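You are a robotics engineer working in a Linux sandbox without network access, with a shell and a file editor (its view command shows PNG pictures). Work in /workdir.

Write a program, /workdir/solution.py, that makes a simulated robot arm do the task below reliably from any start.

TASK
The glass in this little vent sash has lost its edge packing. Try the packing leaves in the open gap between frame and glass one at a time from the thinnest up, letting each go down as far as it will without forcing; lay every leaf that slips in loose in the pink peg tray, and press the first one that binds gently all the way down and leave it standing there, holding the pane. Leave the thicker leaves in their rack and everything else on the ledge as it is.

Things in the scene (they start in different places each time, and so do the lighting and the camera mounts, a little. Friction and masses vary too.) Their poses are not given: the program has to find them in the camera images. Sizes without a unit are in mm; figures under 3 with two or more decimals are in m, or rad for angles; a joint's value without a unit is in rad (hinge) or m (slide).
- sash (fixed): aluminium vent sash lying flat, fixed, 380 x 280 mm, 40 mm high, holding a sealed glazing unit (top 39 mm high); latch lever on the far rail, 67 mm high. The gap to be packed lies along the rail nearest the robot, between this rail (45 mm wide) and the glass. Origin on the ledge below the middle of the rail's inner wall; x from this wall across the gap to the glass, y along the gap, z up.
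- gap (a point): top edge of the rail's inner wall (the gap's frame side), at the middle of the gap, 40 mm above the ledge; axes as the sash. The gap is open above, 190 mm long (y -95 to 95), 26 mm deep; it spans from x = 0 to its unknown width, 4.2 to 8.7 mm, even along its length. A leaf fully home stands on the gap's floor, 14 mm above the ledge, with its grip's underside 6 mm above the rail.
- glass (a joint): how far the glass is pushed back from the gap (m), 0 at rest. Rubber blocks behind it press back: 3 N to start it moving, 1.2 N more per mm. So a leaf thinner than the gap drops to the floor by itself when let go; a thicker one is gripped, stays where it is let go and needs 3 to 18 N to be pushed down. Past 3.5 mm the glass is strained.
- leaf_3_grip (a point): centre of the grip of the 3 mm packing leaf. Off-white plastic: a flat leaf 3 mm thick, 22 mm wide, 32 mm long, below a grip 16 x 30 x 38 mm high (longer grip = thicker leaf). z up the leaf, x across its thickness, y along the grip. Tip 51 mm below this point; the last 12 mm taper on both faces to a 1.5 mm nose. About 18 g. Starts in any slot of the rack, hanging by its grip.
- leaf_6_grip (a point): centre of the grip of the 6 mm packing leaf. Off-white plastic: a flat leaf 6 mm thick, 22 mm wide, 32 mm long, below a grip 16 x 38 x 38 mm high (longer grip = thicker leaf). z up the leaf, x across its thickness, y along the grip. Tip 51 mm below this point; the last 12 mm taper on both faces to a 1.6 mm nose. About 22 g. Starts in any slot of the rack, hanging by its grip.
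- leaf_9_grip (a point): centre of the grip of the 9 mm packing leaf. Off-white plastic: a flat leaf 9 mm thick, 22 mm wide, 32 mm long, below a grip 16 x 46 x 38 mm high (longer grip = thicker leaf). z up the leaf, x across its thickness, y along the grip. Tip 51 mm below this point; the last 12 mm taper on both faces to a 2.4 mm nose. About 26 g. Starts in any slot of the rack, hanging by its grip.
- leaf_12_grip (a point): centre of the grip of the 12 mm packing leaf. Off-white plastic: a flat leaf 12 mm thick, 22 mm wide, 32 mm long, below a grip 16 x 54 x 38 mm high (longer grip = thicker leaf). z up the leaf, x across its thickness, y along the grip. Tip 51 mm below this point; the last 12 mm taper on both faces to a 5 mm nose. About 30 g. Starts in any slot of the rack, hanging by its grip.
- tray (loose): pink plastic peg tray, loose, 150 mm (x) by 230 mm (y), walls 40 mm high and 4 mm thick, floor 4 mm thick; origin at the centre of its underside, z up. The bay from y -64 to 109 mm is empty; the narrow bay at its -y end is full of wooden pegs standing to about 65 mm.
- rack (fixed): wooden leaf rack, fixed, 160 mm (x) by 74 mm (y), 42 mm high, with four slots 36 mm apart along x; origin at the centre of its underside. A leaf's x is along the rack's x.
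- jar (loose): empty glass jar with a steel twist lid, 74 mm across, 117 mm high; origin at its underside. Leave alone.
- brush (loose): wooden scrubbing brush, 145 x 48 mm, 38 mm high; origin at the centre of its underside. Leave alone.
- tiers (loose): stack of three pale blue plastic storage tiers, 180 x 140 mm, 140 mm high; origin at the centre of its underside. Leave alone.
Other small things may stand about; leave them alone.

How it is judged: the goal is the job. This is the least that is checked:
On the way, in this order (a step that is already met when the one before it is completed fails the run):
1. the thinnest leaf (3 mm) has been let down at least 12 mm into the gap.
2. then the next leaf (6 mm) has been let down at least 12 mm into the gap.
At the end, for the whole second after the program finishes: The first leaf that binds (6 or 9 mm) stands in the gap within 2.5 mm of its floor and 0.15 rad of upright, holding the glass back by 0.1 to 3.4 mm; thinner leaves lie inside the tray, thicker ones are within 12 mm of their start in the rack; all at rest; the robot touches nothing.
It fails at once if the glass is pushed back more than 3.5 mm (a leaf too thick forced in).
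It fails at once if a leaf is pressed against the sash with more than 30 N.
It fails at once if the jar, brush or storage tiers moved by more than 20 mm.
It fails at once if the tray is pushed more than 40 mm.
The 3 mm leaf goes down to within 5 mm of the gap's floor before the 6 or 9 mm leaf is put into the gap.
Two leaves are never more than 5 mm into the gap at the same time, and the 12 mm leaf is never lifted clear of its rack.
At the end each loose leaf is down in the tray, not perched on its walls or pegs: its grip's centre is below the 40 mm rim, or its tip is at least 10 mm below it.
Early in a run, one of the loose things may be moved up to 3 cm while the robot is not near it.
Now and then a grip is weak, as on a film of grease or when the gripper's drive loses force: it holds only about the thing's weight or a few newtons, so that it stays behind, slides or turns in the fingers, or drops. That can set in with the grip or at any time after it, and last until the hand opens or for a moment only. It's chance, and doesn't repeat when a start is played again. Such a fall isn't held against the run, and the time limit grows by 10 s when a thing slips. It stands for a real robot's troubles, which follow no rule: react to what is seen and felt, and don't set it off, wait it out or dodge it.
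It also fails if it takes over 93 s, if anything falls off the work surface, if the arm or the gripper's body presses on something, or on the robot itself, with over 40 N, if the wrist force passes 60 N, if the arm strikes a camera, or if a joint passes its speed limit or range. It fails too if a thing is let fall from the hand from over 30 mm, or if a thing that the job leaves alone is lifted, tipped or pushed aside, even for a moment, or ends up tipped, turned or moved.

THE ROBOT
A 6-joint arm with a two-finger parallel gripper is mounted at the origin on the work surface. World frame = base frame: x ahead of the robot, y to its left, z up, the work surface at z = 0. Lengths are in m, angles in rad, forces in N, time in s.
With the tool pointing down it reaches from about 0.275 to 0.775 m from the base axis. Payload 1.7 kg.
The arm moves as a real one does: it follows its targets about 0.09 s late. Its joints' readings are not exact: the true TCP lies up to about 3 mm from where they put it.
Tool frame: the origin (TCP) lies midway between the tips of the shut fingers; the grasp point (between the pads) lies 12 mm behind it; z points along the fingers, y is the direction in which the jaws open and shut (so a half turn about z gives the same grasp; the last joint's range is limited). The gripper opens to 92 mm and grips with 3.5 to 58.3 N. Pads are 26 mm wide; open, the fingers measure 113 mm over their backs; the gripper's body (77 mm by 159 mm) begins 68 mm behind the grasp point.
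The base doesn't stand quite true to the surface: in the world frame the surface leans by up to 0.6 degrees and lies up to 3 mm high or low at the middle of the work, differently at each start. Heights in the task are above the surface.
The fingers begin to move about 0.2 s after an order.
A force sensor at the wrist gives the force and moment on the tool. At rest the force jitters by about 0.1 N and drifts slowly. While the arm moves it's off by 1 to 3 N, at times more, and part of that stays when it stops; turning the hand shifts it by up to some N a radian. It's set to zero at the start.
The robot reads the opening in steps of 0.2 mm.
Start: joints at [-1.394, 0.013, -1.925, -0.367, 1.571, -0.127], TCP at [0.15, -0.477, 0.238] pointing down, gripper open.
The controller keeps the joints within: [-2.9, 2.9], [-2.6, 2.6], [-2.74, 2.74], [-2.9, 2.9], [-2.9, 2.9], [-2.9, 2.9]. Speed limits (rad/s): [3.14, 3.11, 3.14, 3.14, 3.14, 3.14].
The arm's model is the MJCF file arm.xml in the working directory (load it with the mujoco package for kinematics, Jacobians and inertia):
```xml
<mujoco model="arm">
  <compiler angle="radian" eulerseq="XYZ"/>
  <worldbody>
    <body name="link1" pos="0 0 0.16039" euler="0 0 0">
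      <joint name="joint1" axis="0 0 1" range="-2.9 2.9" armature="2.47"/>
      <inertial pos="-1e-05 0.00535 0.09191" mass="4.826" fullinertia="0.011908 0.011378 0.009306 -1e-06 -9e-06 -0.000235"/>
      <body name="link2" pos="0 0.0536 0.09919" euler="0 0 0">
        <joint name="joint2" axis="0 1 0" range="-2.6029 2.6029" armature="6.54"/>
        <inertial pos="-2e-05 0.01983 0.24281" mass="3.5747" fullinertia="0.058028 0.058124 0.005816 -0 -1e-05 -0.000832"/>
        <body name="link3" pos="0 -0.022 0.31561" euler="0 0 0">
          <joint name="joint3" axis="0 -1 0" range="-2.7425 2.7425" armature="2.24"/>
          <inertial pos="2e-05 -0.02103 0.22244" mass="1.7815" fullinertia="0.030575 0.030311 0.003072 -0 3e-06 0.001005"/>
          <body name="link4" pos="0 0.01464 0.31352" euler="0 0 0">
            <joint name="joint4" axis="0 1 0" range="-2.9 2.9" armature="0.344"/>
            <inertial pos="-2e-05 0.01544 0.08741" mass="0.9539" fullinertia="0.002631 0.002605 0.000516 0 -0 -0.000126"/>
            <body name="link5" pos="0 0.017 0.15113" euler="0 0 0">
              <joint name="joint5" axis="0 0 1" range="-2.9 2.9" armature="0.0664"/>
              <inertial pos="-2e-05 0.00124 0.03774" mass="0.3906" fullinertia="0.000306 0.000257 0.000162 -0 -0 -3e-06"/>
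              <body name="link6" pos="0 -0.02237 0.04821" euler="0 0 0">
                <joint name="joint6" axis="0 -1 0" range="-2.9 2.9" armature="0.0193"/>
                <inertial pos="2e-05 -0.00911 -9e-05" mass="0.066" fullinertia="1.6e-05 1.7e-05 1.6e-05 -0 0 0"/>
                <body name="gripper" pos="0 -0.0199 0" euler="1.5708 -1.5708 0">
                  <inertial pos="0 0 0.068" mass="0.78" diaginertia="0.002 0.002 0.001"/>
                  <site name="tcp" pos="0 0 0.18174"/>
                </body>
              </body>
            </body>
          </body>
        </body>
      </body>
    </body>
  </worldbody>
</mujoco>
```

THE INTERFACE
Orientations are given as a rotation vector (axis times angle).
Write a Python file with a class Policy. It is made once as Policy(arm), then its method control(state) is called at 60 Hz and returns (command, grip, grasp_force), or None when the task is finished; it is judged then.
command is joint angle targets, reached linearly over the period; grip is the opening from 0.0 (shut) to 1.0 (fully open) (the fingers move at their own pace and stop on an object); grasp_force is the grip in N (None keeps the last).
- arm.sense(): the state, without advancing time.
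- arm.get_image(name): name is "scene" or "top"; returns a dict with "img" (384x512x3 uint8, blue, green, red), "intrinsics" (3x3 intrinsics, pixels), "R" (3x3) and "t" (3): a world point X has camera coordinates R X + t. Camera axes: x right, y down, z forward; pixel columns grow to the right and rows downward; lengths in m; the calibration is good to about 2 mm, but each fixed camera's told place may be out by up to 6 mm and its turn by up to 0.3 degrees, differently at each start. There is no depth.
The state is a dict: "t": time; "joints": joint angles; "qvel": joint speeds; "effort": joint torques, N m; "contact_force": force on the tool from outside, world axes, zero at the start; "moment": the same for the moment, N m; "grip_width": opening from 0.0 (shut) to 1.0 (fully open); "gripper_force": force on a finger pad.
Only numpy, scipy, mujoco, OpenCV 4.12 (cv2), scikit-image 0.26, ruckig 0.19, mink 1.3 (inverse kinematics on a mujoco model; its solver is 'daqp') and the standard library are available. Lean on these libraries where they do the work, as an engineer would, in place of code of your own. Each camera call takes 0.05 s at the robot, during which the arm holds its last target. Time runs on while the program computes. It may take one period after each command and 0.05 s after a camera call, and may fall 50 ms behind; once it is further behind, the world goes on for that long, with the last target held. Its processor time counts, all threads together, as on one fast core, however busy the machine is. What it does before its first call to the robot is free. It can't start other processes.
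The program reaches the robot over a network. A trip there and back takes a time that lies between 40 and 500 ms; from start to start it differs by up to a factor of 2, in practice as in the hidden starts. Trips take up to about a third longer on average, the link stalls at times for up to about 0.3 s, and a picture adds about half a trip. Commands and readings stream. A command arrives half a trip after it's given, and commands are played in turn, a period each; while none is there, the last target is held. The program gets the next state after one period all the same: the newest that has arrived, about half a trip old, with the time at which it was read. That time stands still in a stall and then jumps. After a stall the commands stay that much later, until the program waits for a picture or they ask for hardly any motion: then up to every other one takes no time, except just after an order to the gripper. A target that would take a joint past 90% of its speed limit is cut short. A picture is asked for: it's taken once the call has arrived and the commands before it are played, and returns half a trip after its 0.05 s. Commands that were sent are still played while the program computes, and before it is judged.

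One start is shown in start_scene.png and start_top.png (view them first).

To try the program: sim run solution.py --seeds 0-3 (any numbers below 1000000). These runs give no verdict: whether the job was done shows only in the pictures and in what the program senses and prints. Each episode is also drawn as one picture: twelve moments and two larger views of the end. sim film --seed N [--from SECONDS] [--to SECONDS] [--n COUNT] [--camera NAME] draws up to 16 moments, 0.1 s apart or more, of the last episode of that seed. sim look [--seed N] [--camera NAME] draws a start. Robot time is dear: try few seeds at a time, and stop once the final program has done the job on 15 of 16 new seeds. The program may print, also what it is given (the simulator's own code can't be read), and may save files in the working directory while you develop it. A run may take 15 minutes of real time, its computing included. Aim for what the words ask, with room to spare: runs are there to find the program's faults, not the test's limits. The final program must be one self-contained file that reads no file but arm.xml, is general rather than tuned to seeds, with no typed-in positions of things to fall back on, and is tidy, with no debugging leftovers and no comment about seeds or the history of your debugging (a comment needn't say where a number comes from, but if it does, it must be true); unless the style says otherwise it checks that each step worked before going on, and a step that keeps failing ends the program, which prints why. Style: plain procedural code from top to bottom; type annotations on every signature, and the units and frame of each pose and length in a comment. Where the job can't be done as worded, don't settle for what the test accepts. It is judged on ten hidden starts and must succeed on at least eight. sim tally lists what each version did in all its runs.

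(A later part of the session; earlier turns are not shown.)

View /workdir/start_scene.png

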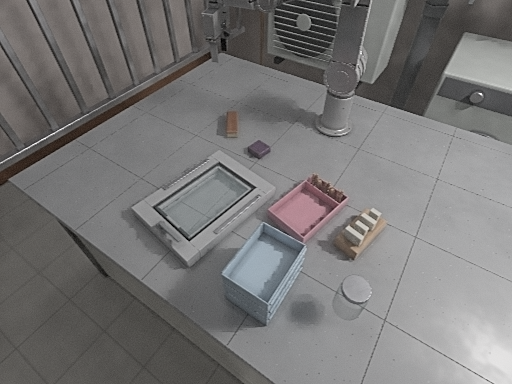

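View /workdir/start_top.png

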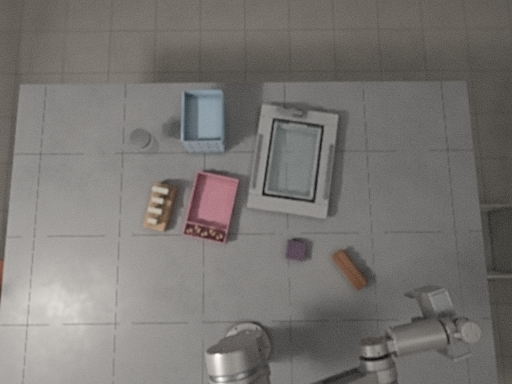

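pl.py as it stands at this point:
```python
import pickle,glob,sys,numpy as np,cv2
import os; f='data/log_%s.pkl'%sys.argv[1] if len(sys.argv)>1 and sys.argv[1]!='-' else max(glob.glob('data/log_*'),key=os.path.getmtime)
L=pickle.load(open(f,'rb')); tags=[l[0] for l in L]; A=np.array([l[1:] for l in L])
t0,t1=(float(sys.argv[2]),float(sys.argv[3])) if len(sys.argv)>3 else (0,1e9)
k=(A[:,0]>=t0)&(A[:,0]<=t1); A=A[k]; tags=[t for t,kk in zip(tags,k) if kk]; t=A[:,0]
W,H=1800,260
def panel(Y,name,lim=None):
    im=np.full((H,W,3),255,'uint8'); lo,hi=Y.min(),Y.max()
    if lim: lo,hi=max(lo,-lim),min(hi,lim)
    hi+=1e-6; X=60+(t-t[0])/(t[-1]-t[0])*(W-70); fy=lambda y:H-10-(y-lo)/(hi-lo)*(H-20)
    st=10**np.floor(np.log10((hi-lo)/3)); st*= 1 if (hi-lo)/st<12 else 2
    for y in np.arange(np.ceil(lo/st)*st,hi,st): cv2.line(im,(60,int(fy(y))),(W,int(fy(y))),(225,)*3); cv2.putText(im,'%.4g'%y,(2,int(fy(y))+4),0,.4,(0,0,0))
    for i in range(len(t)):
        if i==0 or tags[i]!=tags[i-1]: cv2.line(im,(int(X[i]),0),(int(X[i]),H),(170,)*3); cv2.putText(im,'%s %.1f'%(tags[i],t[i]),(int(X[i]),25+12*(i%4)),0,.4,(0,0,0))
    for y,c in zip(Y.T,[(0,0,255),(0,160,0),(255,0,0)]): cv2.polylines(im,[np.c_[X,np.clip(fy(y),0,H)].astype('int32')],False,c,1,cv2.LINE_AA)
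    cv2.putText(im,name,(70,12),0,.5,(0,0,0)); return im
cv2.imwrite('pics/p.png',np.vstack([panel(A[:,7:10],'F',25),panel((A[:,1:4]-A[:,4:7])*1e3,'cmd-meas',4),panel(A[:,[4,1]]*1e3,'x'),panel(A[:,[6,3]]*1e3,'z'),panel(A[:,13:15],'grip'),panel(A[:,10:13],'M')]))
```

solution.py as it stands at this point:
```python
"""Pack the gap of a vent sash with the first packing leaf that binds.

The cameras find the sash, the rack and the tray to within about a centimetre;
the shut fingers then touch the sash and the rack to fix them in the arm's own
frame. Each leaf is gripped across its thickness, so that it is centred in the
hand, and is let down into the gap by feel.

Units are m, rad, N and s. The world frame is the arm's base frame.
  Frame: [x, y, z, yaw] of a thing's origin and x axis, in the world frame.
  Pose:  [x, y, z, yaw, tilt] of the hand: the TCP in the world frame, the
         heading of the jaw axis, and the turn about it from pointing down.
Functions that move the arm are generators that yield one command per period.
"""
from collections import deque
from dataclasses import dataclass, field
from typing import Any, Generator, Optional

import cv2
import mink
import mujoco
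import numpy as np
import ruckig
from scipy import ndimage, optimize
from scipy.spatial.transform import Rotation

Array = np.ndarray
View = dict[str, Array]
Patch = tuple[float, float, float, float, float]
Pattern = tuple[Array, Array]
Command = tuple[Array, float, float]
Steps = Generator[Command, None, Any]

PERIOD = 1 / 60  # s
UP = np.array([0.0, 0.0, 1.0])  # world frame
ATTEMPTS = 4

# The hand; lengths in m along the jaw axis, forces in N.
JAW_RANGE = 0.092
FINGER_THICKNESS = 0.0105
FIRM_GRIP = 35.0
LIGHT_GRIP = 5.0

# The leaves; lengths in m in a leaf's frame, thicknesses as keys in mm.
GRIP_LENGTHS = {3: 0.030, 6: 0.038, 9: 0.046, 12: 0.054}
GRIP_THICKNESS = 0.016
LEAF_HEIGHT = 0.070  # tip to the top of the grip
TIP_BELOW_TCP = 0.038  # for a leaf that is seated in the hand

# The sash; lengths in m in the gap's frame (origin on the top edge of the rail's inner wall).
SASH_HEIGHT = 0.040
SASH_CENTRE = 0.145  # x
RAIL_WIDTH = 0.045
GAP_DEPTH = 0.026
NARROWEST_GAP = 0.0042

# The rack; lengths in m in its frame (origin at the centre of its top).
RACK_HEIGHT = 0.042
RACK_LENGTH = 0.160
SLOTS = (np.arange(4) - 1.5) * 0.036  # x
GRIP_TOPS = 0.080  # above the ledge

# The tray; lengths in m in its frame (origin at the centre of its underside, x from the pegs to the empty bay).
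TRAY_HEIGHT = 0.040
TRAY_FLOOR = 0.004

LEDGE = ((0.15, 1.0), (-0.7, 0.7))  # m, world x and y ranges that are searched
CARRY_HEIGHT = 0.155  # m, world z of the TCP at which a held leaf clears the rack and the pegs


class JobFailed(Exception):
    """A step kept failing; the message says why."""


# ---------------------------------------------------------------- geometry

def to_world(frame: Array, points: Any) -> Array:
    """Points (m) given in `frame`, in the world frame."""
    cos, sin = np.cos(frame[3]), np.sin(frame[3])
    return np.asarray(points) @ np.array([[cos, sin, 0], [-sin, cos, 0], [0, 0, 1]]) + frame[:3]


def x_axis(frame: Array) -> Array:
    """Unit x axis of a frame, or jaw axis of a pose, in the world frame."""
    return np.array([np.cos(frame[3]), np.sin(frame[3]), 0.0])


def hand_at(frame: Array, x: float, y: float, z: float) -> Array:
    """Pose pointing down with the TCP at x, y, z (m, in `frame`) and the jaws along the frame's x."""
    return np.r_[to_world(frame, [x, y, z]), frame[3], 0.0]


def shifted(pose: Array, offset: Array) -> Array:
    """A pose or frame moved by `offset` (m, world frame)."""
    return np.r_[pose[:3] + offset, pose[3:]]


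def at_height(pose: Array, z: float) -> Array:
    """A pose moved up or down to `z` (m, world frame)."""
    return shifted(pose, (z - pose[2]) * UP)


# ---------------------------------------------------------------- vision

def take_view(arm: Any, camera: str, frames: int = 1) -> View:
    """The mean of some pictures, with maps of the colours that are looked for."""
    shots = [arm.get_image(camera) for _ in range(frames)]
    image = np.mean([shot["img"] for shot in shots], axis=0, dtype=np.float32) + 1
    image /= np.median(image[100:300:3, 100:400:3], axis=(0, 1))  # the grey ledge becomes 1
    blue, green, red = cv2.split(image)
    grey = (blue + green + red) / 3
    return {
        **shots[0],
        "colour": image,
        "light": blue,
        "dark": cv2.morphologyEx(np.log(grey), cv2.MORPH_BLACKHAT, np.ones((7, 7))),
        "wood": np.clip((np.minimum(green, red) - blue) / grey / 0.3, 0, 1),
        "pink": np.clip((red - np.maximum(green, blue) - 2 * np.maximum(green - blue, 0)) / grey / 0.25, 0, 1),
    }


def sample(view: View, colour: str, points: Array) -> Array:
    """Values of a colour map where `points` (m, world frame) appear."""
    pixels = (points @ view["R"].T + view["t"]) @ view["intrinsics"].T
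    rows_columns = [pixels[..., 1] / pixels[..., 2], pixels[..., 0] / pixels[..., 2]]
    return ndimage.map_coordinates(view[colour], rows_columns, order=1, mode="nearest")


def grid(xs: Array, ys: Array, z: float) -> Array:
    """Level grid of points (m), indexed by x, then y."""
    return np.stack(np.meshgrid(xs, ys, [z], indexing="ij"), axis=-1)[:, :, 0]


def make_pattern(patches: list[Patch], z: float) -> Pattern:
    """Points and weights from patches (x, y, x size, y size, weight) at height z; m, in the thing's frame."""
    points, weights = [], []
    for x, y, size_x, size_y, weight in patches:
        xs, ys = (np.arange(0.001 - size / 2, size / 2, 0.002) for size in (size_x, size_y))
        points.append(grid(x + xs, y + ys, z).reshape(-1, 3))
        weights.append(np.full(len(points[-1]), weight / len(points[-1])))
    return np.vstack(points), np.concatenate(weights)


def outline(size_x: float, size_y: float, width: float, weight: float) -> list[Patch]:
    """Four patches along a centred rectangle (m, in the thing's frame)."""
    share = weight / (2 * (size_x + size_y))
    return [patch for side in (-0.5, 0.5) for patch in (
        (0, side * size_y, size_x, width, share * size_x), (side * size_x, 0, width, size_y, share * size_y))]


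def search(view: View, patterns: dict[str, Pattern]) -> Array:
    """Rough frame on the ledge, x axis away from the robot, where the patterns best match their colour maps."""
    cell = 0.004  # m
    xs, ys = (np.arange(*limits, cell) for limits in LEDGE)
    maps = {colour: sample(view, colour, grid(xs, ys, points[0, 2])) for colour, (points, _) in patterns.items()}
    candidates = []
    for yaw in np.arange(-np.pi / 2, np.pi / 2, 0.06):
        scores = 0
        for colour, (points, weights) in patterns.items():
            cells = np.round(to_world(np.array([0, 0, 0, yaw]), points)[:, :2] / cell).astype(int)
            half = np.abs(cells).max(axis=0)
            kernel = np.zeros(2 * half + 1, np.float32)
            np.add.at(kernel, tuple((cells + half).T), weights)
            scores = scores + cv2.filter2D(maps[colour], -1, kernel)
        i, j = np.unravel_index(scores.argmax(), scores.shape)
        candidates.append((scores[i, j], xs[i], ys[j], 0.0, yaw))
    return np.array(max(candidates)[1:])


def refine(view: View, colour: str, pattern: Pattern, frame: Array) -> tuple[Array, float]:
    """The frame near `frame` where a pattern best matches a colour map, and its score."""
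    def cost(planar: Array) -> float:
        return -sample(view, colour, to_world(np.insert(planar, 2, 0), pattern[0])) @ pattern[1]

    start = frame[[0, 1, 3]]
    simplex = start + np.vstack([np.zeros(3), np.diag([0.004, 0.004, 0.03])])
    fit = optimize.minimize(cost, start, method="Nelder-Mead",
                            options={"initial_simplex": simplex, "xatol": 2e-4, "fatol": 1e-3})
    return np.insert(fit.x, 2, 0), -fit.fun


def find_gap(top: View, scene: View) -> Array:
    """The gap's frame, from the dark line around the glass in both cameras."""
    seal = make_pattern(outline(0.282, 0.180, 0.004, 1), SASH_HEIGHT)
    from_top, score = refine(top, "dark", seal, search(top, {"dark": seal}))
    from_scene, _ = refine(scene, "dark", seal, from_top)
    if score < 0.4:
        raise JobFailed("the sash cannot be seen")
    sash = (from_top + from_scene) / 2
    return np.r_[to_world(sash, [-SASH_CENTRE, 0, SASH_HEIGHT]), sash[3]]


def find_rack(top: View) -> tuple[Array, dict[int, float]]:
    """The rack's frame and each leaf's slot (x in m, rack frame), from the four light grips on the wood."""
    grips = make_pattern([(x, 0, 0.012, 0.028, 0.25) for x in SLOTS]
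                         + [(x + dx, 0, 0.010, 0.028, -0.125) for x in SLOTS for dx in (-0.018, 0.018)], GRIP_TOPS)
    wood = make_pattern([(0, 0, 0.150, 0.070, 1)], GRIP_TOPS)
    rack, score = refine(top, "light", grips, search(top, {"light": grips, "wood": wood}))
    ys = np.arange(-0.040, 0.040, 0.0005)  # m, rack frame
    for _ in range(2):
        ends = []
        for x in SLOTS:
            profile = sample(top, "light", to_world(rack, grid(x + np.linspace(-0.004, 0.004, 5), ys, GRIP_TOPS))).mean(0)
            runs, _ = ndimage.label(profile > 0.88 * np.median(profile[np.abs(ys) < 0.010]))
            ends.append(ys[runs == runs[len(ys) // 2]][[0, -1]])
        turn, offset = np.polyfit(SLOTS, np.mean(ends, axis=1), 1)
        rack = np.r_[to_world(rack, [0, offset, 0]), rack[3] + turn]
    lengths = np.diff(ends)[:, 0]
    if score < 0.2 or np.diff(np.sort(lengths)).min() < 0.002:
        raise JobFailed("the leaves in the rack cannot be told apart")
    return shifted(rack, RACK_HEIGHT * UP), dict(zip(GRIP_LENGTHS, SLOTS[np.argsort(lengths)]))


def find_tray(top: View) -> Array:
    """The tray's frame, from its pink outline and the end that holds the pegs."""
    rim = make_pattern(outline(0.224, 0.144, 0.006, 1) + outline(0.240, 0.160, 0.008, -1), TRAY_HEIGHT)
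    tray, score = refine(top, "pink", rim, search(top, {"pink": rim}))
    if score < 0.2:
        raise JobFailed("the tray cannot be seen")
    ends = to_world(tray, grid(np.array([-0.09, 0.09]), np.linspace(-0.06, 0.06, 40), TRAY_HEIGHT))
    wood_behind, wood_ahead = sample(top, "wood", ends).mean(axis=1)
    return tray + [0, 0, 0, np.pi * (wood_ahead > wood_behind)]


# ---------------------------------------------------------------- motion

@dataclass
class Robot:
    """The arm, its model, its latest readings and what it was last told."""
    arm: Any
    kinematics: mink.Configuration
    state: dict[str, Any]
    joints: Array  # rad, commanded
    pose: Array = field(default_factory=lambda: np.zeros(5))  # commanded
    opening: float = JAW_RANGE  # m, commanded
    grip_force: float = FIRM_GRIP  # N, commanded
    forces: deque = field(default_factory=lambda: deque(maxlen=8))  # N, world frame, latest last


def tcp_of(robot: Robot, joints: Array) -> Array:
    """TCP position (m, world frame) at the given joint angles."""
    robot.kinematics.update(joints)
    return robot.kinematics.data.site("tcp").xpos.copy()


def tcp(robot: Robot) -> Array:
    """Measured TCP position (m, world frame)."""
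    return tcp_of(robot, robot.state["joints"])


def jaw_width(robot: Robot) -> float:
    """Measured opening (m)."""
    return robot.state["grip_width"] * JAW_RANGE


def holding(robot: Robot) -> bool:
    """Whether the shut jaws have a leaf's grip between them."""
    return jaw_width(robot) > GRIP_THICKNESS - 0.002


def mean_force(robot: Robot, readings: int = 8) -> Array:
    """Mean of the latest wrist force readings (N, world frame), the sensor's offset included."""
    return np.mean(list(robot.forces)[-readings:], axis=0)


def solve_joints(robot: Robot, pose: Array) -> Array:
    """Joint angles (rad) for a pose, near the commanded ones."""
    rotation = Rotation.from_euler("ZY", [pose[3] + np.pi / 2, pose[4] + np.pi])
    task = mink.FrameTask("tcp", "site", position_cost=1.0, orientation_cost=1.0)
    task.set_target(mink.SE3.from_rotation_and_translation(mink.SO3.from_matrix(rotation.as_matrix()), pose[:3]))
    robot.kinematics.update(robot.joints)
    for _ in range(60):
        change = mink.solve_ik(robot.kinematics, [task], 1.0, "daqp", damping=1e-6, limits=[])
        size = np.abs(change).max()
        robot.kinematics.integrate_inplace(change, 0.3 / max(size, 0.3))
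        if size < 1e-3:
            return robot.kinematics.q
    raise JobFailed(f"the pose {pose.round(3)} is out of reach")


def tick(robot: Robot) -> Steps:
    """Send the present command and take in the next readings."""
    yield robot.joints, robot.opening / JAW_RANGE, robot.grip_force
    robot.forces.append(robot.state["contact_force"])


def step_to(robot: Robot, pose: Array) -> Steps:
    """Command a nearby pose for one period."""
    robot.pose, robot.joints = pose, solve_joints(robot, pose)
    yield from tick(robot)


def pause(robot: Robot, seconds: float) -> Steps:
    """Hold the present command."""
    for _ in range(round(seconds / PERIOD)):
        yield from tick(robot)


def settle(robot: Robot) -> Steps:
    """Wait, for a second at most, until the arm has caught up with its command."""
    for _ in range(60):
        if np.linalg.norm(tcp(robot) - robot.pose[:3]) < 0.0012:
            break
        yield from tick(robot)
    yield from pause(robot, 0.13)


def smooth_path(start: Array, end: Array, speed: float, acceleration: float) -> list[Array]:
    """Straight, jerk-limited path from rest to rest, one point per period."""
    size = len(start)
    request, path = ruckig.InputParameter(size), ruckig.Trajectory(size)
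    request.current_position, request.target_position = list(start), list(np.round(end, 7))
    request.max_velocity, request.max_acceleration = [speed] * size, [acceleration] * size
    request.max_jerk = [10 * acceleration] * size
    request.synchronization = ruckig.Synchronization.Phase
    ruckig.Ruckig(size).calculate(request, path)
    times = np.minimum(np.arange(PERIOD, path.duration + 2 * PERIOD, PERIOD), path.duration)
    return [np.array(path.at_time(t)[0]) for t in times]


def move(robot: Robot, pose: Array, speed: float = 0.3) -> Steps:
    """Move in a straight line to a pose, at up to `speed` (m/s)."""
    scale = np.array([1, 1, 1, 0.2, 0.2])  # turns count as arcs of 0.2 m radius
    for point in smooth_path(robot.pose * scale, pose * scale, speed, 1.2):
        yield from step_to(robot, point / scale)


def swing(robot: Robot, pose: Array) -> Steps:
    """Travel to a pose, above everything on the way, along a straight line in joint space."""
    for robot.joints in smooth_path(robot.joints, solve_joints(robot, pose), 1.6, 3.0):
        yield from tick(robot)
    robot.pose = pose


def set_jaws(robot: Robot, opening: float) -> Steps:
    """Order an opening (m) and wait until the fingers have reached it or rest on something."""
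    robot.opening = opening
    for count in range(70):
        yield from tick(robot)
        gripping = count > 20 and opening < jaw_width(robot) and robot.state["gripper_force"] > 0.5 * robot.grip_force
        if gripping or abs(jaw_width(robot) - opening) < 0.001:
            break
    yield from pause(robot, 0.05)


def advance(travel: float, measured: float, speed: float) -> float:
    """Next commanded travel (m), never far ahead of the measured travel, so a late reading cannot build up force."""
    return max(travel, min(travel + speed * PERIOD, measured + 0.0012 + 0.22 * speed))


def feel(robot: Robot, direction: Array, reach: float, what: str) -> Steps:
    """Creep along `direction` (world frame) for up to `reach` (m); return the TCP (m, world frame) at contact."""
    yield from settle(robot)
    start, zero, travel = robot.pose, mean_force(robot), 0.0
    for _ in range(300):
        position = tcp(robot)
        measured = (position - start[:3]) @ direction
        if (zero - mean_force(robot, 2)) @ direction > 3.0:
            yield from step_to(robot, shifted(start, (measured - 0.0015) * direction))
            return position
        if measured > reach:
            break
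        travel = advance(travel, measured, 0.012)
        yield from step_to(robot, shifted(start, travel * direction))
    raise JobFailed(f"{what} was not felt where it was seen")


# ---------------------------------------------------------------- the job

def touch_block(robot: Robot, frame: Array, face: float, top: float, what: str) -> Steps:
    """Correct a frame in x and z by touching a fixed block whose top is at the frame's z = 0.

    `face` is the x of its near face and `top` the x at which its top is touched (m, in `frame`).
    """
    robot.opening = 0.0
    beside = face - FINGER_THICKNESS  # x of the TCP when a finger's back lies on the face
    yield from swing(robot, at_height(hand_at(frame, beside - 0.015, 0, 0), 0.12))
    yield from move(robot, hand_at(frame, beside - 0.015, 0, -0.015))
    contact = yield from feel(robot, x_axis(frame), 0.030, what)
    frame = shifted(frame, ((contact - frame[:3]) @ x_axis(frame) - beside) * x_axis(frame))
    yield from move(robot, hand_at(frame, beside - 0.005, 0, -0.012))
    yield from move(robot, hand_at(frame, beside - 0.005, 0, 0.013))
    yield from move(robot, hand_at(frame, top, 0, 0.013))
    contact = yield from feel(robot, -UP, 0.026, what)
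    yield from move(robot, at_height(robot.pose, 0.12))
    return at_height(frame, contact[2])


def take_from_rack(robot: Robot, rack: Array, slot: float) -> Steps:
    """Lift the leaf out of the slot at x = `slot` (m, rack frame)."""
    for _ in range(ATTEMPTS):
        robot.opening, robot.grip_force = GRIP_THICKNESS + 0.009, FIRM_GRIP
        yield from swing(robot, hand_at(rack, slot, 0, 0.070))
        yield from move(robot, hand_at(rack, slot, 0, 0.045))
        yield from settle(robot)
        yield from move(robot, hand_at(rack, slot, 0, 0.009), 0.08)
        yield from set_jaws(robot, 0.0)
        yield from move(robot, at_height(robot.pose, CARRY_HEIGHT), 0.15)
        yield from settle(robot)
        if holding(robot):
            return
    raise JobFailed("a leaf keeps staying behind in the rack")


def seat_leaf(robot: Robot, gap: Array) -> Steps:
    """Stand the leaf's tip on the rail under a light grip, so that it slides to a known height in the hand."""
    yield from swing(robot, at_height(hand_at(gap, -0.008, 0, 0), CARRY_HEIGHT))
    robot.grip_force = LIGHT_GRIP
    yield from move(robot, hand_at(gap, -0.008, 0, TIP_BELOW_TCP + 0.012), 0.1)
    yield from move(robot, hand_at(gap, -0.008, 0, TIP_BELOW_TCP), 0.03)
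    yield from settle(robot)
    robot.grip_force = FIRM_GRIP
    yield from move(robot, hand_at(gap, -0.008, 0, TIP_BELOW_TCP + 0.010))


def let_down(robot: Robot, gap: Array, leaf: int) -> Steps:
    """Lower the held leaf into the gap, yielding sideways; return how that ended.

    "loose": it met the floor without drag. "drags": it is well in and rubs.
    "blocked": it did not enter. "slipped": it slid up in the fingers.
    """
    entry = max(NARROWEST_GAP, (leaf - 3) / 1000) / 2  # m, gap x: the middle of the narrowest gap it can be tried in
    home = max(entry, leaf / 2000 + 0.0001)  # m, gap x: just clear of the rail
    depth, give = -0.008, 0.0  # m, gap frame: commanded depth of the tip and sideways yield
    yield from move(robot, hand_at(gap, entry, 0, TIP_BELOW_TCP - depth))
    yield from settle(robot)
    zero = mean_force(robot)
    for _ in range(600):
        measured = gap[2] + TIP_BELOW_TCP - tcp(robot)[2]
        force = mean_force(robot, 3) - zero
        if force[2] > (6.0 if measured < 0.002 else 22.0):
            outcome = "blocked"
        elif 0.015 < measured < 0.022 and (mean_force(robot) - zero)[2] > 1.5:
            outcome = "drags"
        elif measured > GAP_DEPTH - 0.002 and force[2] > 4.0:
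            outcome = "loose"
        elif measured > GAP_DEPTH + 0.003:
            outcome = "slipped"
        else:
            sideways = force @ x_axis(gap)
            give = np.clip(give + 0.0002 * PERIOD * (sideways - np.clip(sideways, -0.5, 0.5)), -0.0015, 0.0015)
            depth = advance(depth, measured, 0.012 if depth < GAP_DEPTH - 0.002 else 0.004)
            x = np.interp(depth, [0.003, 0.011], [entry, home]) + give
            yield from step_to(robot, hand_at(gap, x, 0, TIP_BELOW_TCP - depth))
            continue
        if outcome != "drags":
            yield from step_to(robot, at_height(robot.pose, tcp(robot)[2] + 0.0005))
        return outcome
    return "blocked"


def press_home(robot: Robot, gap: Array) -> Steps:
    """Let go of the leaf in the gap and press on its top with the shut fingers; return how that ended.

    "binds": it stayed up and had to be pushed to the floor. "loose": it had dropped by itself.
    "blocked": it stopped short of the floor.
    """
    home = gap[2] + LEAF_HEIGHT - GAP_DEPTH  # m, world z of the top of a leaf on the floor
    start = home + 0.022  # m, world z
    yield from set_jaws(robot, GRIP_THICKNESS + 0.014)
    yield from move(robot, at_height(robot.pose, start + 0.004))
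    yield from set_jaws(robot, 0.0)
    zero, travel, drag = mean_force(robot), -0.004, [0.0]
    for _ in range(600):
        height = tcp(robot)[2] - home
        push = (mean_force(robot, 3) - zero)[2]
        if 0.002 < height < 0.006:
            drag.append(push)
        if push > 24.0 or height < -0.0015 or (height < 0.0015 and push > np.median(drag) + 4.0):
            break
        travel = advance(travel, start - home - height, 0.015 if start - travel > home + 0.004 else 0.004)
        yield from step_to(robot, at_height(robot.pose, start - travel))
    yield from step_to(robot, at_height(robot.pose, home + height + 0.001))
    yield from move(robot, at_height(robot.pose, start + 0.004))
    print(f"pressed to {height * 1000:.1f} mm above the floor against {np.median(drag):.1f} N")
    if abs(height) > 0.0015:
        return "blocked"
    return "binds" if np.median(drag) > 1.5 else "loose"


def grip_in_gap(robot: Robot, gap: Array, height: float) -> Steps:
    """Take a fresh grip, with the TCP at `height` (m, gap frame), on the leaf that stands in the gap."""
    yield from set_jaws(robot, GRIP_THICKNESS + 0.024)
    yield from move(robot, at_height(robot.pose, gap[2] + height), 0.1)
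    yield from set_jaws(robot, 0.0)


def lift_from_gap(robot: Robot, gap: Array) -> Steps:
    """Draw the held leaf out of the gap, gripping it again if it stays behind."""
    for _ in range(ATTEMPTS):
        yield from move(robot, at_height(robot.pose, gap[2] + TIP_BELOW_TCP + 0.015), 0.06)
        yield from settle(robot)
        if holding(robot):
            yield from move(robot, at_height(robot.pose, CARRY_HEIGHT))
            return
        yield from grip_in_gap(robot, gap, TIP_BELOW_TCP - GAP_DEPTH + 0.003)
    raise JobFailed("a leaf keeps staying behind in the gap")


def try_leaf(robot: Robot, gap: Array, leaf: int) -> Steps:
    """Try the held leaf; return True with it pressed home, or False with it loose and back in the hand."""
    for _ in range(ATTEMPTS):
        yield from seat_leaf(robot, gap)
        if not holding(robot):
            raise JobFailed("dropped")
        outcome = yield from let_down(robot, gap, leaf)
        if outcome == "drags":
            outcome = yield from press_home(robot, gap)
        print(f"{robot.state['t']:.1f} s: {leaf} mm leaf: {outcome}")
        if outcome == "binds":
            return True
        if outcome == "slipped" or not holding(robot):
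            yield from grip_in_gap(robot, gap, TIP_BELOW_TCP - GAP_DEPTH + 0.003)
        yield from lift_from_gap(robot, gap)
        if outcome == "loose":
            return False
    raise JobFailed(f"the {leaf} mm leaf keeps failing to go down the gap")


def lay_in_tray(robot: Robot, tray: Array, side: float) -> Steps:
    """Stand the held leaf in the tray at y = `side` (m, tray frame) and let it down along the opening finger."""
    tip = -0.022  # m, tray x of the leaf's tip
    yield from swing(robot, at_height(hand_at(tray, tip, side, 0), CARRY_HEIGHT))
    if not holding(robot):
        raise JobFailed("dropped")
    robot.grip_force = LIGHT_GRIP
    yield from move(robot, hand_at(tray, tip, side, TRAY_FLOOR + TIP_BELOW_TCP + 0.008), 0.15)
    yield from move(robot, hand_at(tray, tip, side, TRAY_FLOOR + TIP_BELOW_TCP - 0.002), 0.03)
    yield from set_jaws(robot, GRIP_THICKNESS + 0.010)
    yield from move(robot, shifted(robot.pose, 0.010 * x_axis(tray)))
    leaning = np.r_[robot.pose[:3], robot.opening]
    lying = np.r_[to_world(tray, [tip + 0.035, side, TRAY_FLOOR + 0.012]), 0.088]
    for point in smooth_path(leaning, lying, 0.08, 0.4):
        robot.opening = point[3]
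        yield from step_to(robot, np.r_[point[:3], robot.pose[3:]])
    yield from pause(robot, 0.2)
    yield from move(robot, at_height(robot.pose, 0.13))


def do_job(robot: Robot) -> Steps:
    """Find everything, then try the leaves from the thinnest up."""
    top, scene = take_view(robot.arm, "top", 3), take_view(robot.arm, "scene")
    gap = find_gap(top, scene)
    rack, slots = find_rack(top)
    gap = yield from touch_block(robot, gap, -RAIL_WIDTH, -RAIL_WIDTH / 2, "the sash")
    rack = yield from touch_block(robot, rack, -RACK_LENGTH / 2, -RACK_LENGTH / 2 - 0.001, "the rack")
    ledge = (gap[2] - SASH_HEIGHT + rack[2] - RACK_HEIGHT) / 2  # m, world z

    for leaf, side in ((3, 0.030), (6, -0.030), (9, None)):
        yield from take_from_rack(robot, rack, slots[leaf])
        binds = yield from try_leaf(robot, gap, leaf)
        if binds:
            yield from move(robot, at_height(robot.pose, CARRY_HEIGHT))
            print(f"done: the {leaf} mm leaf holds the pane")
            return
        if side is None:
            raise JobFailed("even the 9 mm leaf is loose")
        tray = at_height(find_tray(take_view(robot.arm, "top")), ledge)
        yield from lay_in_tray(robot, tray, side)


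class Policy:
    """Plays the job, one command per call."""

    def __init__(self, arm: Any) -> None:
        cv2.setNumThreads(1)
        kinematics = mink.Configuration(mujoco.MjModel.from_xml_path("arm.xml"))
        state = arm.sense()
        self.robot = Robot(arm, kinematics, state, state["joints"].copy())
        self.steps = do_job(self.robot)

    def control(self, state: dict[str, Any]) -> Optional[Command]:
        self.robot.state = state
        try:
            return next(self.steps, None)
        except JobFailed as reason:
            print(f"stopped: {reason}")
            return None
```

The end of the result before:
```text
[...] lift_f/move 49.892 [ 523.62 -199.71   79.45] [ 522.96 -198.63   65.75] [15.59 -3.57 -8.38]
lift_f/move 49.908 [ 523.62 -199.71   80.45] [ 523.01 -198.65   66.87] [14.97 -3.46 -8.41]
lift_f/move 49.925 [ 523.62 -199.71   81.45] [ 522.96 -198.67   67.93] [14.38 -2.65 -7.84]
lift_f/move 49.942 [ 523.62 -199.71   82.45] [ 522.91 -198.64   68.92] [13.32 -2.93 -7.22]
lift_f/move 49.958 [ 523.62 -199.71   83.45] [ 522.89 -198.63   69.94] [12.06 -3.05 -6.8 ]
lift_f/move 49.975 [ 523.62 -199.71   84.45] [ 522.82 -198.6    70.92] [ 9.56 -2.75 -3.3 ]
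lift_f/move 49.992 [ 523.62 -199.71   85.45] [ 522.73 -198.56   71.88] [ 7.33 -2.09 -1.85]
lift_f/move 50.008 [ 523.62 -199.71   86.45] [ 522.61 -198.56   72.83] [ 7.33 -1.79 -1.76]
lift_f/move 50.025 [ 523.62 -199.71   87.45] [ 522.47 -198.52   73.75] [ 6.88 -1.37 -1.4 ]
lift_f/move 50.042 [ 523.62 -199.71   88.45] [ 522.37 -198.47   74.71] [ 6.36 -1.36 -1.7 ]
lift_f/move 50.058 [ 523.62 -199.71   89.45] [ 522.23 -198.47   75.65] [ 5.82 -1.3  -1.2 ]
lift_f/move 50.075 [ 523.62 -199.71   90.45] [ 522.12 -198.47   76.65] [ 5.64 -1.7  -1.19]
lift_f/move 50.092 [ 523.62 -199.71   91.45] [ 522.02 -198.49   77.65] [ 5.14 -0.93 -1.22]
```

```bash
cd /workdir; cat > e3.py <<'E'

def do_job(robot):
    top, scene = take_view(robot.arm, "top", 3), take_view(robot.arm, "scene")
    gap = find_gap(top, scene)
    robot.opening=.04; robot.grip_force=3.5
    b=-RAIL_WIDTH-FINGER_THICKNESS-.02
    yield from swing(robot, at_height(hand_at(gap, b - 0.012, 0, 0), 0.12))
    yield from move(robot, hand_at(gap, b - 0.012, 0, -0.015))
    yield from settle(robot); z=mean_force(robot); x=b-.012
    for k in range(200):
        x+=.008/60
        yield from step_to(robot,hand_at(gap,x,0,-.015))
        f=(z-mean_force(robot,1))@x_axis(gap)
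        if k%4==0 and k>70: print(k,'%.2f %.2f %.1f'%((tcp(robot)-gap[:3])@x_axis(gap)*1e3,jaw_width(robot)*1e3,f))
        if f>12 or jaw_width(robot)<.025: break
    yield from move(robot, hand_at(gap, b - 0.012, 0, -0.015))
    yield from pause(robot,.3); print(jaw_width(robot))
E
cat solution.py e3.py dev.py > exp.py; sim run exp.py --seeds 1
```

```text
seed 1: ran (7.65 s, 0.12 s of it while the program computed)
  peaks (forces smoothed over 0.04 s; joint_speed as a share of its limit): {'wrist_N': 10.05, 'joint_speed': 0.49}
  printed:
    log 14808302
    72 -78.99 39.92 -0.1
    76 -78.45 39.92 -0.4
    80 -77.85 39.92 -0.2
    84 -77.35 39.92 0.1
    88 -76.80 39.92 -0.0
    92 -76.28 39.92 -0.2
    96 -75.87 39.92 6.2
    100 -75.58 39.48 6.9
    104 -75.18 38.61 6.6
    108 -74.63 37.52 6.8
    112 -74.12 36.43 6.6
    116 -73.63 35.56 7.0
    120 -73.09 34.47 7.1
    124 -72.52 33.16 7.0
    128 -71.96 32.07 6.6
    132 -71.43 31.19 6.6
    136 -70.89 30.10 6.6
    140 -70.36 29.01 7.0
    144 -69.91 27.92 7.0
    148 -69.31 26.83 6.9
    152 -68.76 25.74 6.5
    0.03992003480530782
seed 1 drawn, picture: /workdir/pics/film_21_1.png
1 run
```

```bash
cd /workdir; python3 - <<'E'
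import re
s=open('solution.py').read()
def rep(name,new):
    global s
    m=re.search(r'^def %s\(.*?(?=^\n\n(def |class |# ---|@))'%name,s,re.S|re.M)
    s=s[:m.start()]+new.lstrip('\n')+s[m.end():]
s=s.replace("FIRM_GRIP = 35.0\nLIGHT_GRIP = 5.0","FIRM_GRIP = 35.0\nWORKING_GRIP = 14.0  # the leaf slides in the fingers before it can press too hard\nLIGHT_GRIP = 5.0  # the fingers give way at about 10 N")
s=s.replace("< 0.0012:\n            break\n        yield from tick(robot)\n    yield from pause(robot, 0.13)","< 0.002:\n            break\n        yield from tick(robot)\n    yield from pause(robot, 0.13)")
s=s.replace("measured + 0.0012 + 0.22 * speed","measured + 0.001 + 0.22 * speed")
rep('feel','''
def feel(robot: Robot, direction: Array, reach: float, speed: float, what: str) -> Steps:
    """Creep along `direction` (world frame) for up to `reach` (m); return the TCP (m, world frame) at contact."""
    yield from settle(robot)
    start, zero, travel = robot.pose, mean_force(robot), 0.0
    for _ in range(600):
        position = tcp(robot)
        measured = (position - start[:3]) @ direction
        if (zero - mean_force(robot, 1)) @ direction > 3.0:
            yield from step_to(robot, shifted(start, (measured - 0.002) * direction))
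            return position
        if measured > reach:
            break
        travel = advance(travel, measured, speed)
        yield from step_to(robot, shifted(start, travel * direction))
    raise JobFailed(f"{what} was not felt where it was seen")
''')
rep('touch_block','''
def touch_block(robot: Robot, frame: Array, face: float, top: float, what: str) -> Steps:
    """Correct a frame in x and z by touching a fixed block whose top is at the frame's z = 0.

    `face` is the x of its near face and `top` the x at which its top is touched (m, in `frame`).
    The face is found with the back of a finger, which gives way and shows in the opening.
    """
    opening = 0.028  # m
    robot.opening, robot.grip_force = opening, LIGHT_GRIP
    x = face - FINGER_THICKNESS - opening / 2 - 0.014  # m, TCP in `frame`
    yield from swing(robot, hand_at(frame, x, 0, 0.070))
    yield from move(robot, hand_at(frame, x, 0, -0.014))
    while jaw_width(robot) > opening - 0.001:
        if x > face - FINGER_THICKNESS + 0.006:
            raise JobFailed(f"{what} was not felt where it was seen")
        x = advance(x, (tcp(robot) - frame[:3]) @ x_axis(frame), 0.025)
        yield from step_to(robot, hand_at(frame, x, 0, -0.014))
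    yield from pause(robot, 0.35)
    felt = (tcp(robot) - frame[:3]) @ x_axis(frame) + jaw_width(robot) / 2 + FINGER_THICKNESS
    frame = shifted(frame, (felt - face) * x_axis(frame))

    robot.opening = 0.0
    yield from pause(robot, 0.15)
    yield from move(robot, shifted(robot.pose, 0.025 * UP))
    yield from move(robot, hand_at(frame, top, 0, 0.011))
    contact = yield from feel(robot, -UP, 0.022, 0.007, what)
    yield from move(robot, at_height(robot.pose, contact[2] + 0.065))
    return at_height(frame, contact[2])
''')
rep('take_from_rack','''
def take_from_rack(robot: Robot, rack: Array, slot: float) -> Steps:
    """Lift the leaf out of the slot at x = `slot` (m, rack frame)."""
    for _ in range(ATTEMPTS):
        robot.opening, robot.grip_force = GRIP_THICKNESS + 0.009, FIRM_GRIP
        yield from swing(robot, hand_at(rack, slot, 0, 0.060))
        yield from settle(robot)
        yield from move(robot, hand_at(rack, slot, 0, 0.009), 0.1)
        yield from set_jaws(robot, 0.0)
        yield from move(robot, at_height(robot.pose, CARRY_HEIGHT), 0.15)
        yield from settle(robot)
        if holding(robot):
            return
        print(f"{robot.state['t']:.1f} s: the leaf stayed behind in the rack")
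    raise JobFailed("a leaf keeps staying behind in the rack")
''')
rep('seat_leaf','''
def seat_leaf(robot: Robot, gap: Array) -> Steps:
    """Stand the leaf on the rail under a light grip, so that it slides to a known height in the hand.

    Return the pose that would put its tip at the gap's origin.
    """
    robot.grip_force = LIGHT_GRIP
    yield from move(robot, hand_at(gap, -0.008, 0, TIP_BELOW_TCP + 0.010), 0.12)
    yield from settle(robot)
    zero = mean_force(robot)
    yield from move(robot, hand_at(gap, -0.008, 0, TIP_BELOW_TCP - 0.001), 0.03)
    yield from pause(robot, 0.25)
    print("seat",(mean_force(robot, 4) - zero).round(1), tcp(robot)[2]-gap[2])
    if (mean_force(robot, 4) - zero)[2] < 2.5:
        print(f"{robot.state['t']:.1f} s: the grip feels weak")
        yield from set_jaws(robot, GRIP_THICKNESS + 0.003)
        yield from set_jaws(robot, 0.0)
    entry = hand_at(gap, 0, 0, tcp(robot)[2] - gap[2])
    yield from move(robot, at_height(robot.pose, entry[2] + 0.008))
    robot.grip_force = WORKING_GRIP
    return entry
''')
rep('let_down','''
def let_down(robot: Robot, gap: Array, origin: Array, leaf: int) -> Steps:
    """Lower the held leaf into the gap, yielding sideways; `origin` is the pose with its tip at the gap's origin.

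    Return "loose" if it met the floor without drag, "drags" if it is well in and rubs,
    "blocked" if it was stopped on the way, or "slipped" if it slid up in the fingers.
    """
    across = x_axis(gap)
    entry = max(NARROWEST_GAP, (leaf - 3) / 1000) / 2  # m, gap x: the middle of the narrowest gap it can be tried in
    home = max(entry, leaf / 2000 + 0.0001)  # m, gap x: just clear of the rail
    depth, give = -0.008, 0.0  # m, gap frame: commanded depth of the tip and sideways yield
    yield from move(robot, shifted(origin, entry * across - depth * UP))
    yield from settle(robot)
    zero = mean_force(robot)
    for _ in range(600):
        measured = origin[2] - tcp(robot)[2]
        force = mean_force(robot, 3) - zero
        if force[2] > (6.0 if measured < 0.002 else 22.0):
            outcome = "blocked"
        elif 0.015 < measured < 0.022 and (mean_force(robot) - zero)[2] > 1.5:
            outcome = "drags"
        elif measured > GAP_DEPTH - 0.002 and force[2] > 4.0:
            outcome = "loose"
        elif measured > GAP_DEPTH + 0.003:
            outcome = "slipped"
        else:
            sideways = force @ across
            give = np.clip(give + 0.0002 * PERIOD * (sideways - np.clip(sideways, -0.5, 0.5)), -0.0015, 0.0015)
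            depth = advance(depth, measured, 0.014 if depth < GAP_DEPTH - 0.001 else 0.004)
            x = np.interp(depth, [0.003, 0.011], [entry, home]) + give
            yield from step_to(robot, shifted(origin, x * across - depth * UP))
            continue
        print("down", outcome, measured, force.round(1), give)
        if outcome != "drags":
            yield from step_to(robot, at_height(robot.pose, tcp(robot)[2] + 0.0005))
        return outcome
    return "blocked"
''')
rep('lift_from_gap','''
def lift_from_gap(robot: Robot, gap: Array) -> Steps:
    """Draw the held leaf out of the gap; if it stays behind, grip it again, harder, and draw it slowly."""
    robot.grip_force, speed = LIGHT_GRIP, 0.06
    for _ in range(ATTEMPTS):
        yield from move(robot, at_height(robot.pose, gap[2] + TIP_BELOW_TCP + 0.010), speed)
        robot.grip_force, speed = FIRM_GRIP, 0.02
        yield from settle(robot)
        if holding(robot):
            return
        print(f"{robot.state['t']:.1f} s: the leaf stayed behind in the gap")
        yield from grip_in_gap(robot, gap, TIP_BELOW_TCP - GAP_DEPTH + 0.003)
    raise JobFailed("a leaf keeps staying behind in the gap")
''')
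s=s.replace('''    for _ in range(ATTEMPTS):
        yield from seat_leaf(robot, gap)
        if not holding(robot):
            raise JobFailed("dropped")
        outcome = yield from let_down(robot, gap, leaf)''','''    yield from swing(robot, at_height(hand_at(gap, -0.008, 0, 0), CARRY_HEIGHT))
    for _ in range(ATTEMPTS):
        origin = yield from seat_leaf(robot, gap)
        if not holding(robot):
            raise JobFailed("dropped")
        outcome = yield from let_down(robot, gap, origin, leaf)''')
s=s.replace('''        tray = at_height(find_tray''','''        yield from move(robot, at_height(robot.pose, CARRY_HEIGHT))
        tray = at_height(find_tray''')
open('solution.py','w').write(s)
E
cat > tl.py <<'E'
import pickle,sys,numpy as np
L=pickle.load(open('data/log_%s.pkl'%sys.argv[1],'rb')); A=np.array([l[1:] for l in L]); i0=0
for i in range(1,len(L)+1):
    if i==len(L) or L[i][0]!=L[i0][0]:
        F=A[i0:i,7:10]-np.median(A[:,7:10],0); k=np.linalg.norm(F,axis=1).argmax()
        print('%-16s %5.1f %4.1f  F %s w %.1f-%.1f z %.0f'%(L[i0][0],A[i0,0],(i-i0)/60,F[k].round(0),A[i0:i,13].min(),A[i0:i,13].max(),A[i-1,6]*1e3)); i0=i
E
cat solution.py dev.py > exp.py; sim run exp.py --seeds 2-7 | grep -v drawn
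```

```text
seed 2: ran (77.83 s, 0.71 s of it while the program computed)
  peaks (forces smoothed over 0.04 s; joint_speed as a share of its limit): {'wrist_N': 20.82, 'joint_speed': 0.51}
  printed:
    log 14965686
        touch_block [ 0.496  -0.1898  0.0394 -0.1814] from [ 0.498  -0.1902  0.04   -0.1814]
        touch_block [ 0.4879  0.3322  0.045  -0.1737] from [ 0.4944  0.331   0.042  -0.1737]
    seat [-1.7  0.6 11.4] 0.03823678452891202
    down loose 0.02583057340837358 [-2.4  1.   4.6] -1.6755894255723784e-05
    23.5 s: 3 mm leaf: loose
    seat [-2.1  1.4 10.8] 0.03826367015593363
    down drags 0.016409039633043188 [-2.   0.5  1.6] -6.317120697546342e-05
    pressed to 0.1 mm above the floor against 0.0 N
    45.7 s: 6 mm leaf: loose
    seat [-1.9  1.6 10.9] 0.0383170641674305
    down drags 0.015179241192541992 [-5.7  0.9  3.8] -0.00038304875434121176
    pressed to 0.2 mm above the floor against 7.4 N
    75.9 s: 9 mm leaf: binds
    done: the 9 mm leaf holds the pane
seed 3: ran (48.43 s, 0.57 s of it while the program computed)
  peaks (forces smoothed over 0.04 s; joint_speed as a share of its limit): {'wrist_N': 22.81, 'joint_speed': 0.5}
  printed:
    log 14965687
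        touch_block [ 0.4823 -0.2004  0.0376  0.0346] from [ 0.4817 -0.2005  0.04    0.0346]
        touch_block [0.5147 0.2987 0.0409 0.0036] from [0.5153 0.2987 0.042  0.0036]
    seat [-2.1  0.7  7.4] 0.037282258502744886
    down loose 0.025760406975389394 [-3.   1.1  4.2] -3.3994139181168164e-05
    24.7 s: 3 mm leaf: loose
    seat [-0.4 -0.2  0.3] 0.03660933892181756
    38.1 s: the grip feels weak
    down drags 0.015416408283296268 [-4.3 -0.   3.3] -0.0005054203455972969
    pressed to 0.1 mm above the floor against 5.0 N
    46.5 s: 6 mm leaf: binds
    done: the 6 mm leaf holds the pane
seed 4: ran (64.5 s, 0.77 s of it while the program computed)
  peaks (forces smoothed over 0.04 s; joint_speed as a share of its limit): {'wrist_N': 19.05, 'joint_speed': 0.5}
  printed:
    log 14965778
        touch_block [ 0.5423 -0.1804  0.0447 -0.1838] from [ 0.5376 -0.1795  0.04   -0.1838]
        touch_block [ 0.5232  0.3227  0.0462 -0.0265] from [ 0.5215  0.3227  0.042  -0.0265]
    seat [-2.1  0.4  9.4] 0.03845605004229555
    down loose 0.025981738298220203 [-1.6  0.7  4.4] -8.389756717999335e-06
    23.3 s: 3 mm leaf: loose
    seat [-1.9  0.3  9. ] 0.038408168517293395
    down loose 0.025939378022173082 [-3.4  1.6  4.2] -2.6277823039153767e-05
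    41.1 s: 6 mm leaf: loose
    seat [-2.   0.6  8.8] 0.038474833677162396
    down drags 0.01512604501846862 [-5.4  1.   2.6] -0.00034632078274072885
    pressed to -0.1 mm above the floor against 4.7 N
    62.6 s: 9 mm leaf: binds
    done: the 9 mm leaf holds the pane
seed 5: ran (47.16 s, 0.59 s of it while the program computed)
  peaks (forces smoothed over 0.04 s; joint_speed as a share of its limit): {'wrist_N': 18.92, 'joint_speed': 0.5}
  printed:
    log 14965774
        touch_block [ 0.533  -0.1552  0.0393 -0.0936] from [ 0.5313 -0.155   0.04   -0.0936]
        touch_block [ 0.4736  0.3454  0.0457 -0.1306] from [ 0.4743  0.3453  0.042  -0.1306]
    seat [-2.6  0.6  8.6] 0.03782346978089973
    down loose 0.025831870445304383 [-3.9  0.9  4.3] -0.00015096812559049094
    23.9 s: 3 mm leaf: loose
    seat [-2.1  1.1  7.6] 0.03871755235980873
    down drags 0.015067375388912008 [-5.4  0.7  3. ] -0.0005235187357218629
    pressed to -0.1 mm above the floor against 4.6 N
    45.3 s: 6 mm leaf: binds
    done: the 6 mm leaf holds the pane
seed 6: ran (78.25 s, 0.65 s of it while the program computed)
  peaks (forces smoothed over 0.04 s; joint_speed as a share of its limit): {'wrist_N': 40.56, 'joint_speed': 0.5}
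  printed:
    log 15000369
        touch_block [ 0.5144 -0.193   0.0436 -0.0514] from [ 0.5156 -0.1931  0.04   -0.0514]
        touch_block [0.512  0.3009 0.0468 0.1749] from [0.5077 0.3001 0.042  0.1749]
    seat [ 0.5 -0.2  0.6] 0.03661786778697951
    19.8 s: the grip feels weak
    down loose 0.02626687354191526 [-2.1  0.9  4.6] -1.5158726641037872e-05
    24.8 s: 3 mm leaf: loose
    seat [-2.   0.4  9.3] 0.03834352036960953
    49.1 s: 6 mm leaf: blocked
    seat [-1.9  0.   8.5] 0.03937255897173464
    down loose 0.025986436752182568 [-2.2  0.7  4.5] -2.1574607612498294e-05
    55.2 s: 6 mm leaf: loose
    seat [-2.  -0.   9.7] 0.038347976685534885
    down drags 0.015002803706646778 [-3.5  0.7  2. ] -9.294552959338045e-05
    pressed to -0.1 mm above the floor against 2.8 N
    76.4 s: 9 mm leaf: binds
    done: the 9 mm leaf holds the pane
seed 7: ran (47.37 s, 0.57 s of it while the program computed)
  peaks (forces smoothed over 0.04 s; joint_speed as a share of its limit): {'wrist_N': 20.21, 'joint_speed': 0.5}
  printed:
    log 15005628
        touch_block [ 0.5201 -0.1477  0.0415 -0.1211] from [ 0.5161 -0.1472  0.04   -0.1211]
        touch_block [ 0.5183  0.3183  0.0472 -0.1113] from [ 0.5161  0.3186  0.042  -0.1113]
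    seat [-2.   1.1  9.7] 0.03792350376478551
    down loose 0.02581365186726739 [-1.7  1.1  4.2] -2.3689105434465406e-07
    24.0 s: 3 mm leaf: loose
    seat [-1.9  0.6  9.9] 0.03808270528273733
    down drags 0.015023063514436857 [-4.   0.6  2.8] -0.0002618000102410205
    pressed to 0.0 mm above the floor against 3.4 N
    45.5 s: 6 mm leaf: binds
    done: the 6 mm leaf holds the pane
6 run
```

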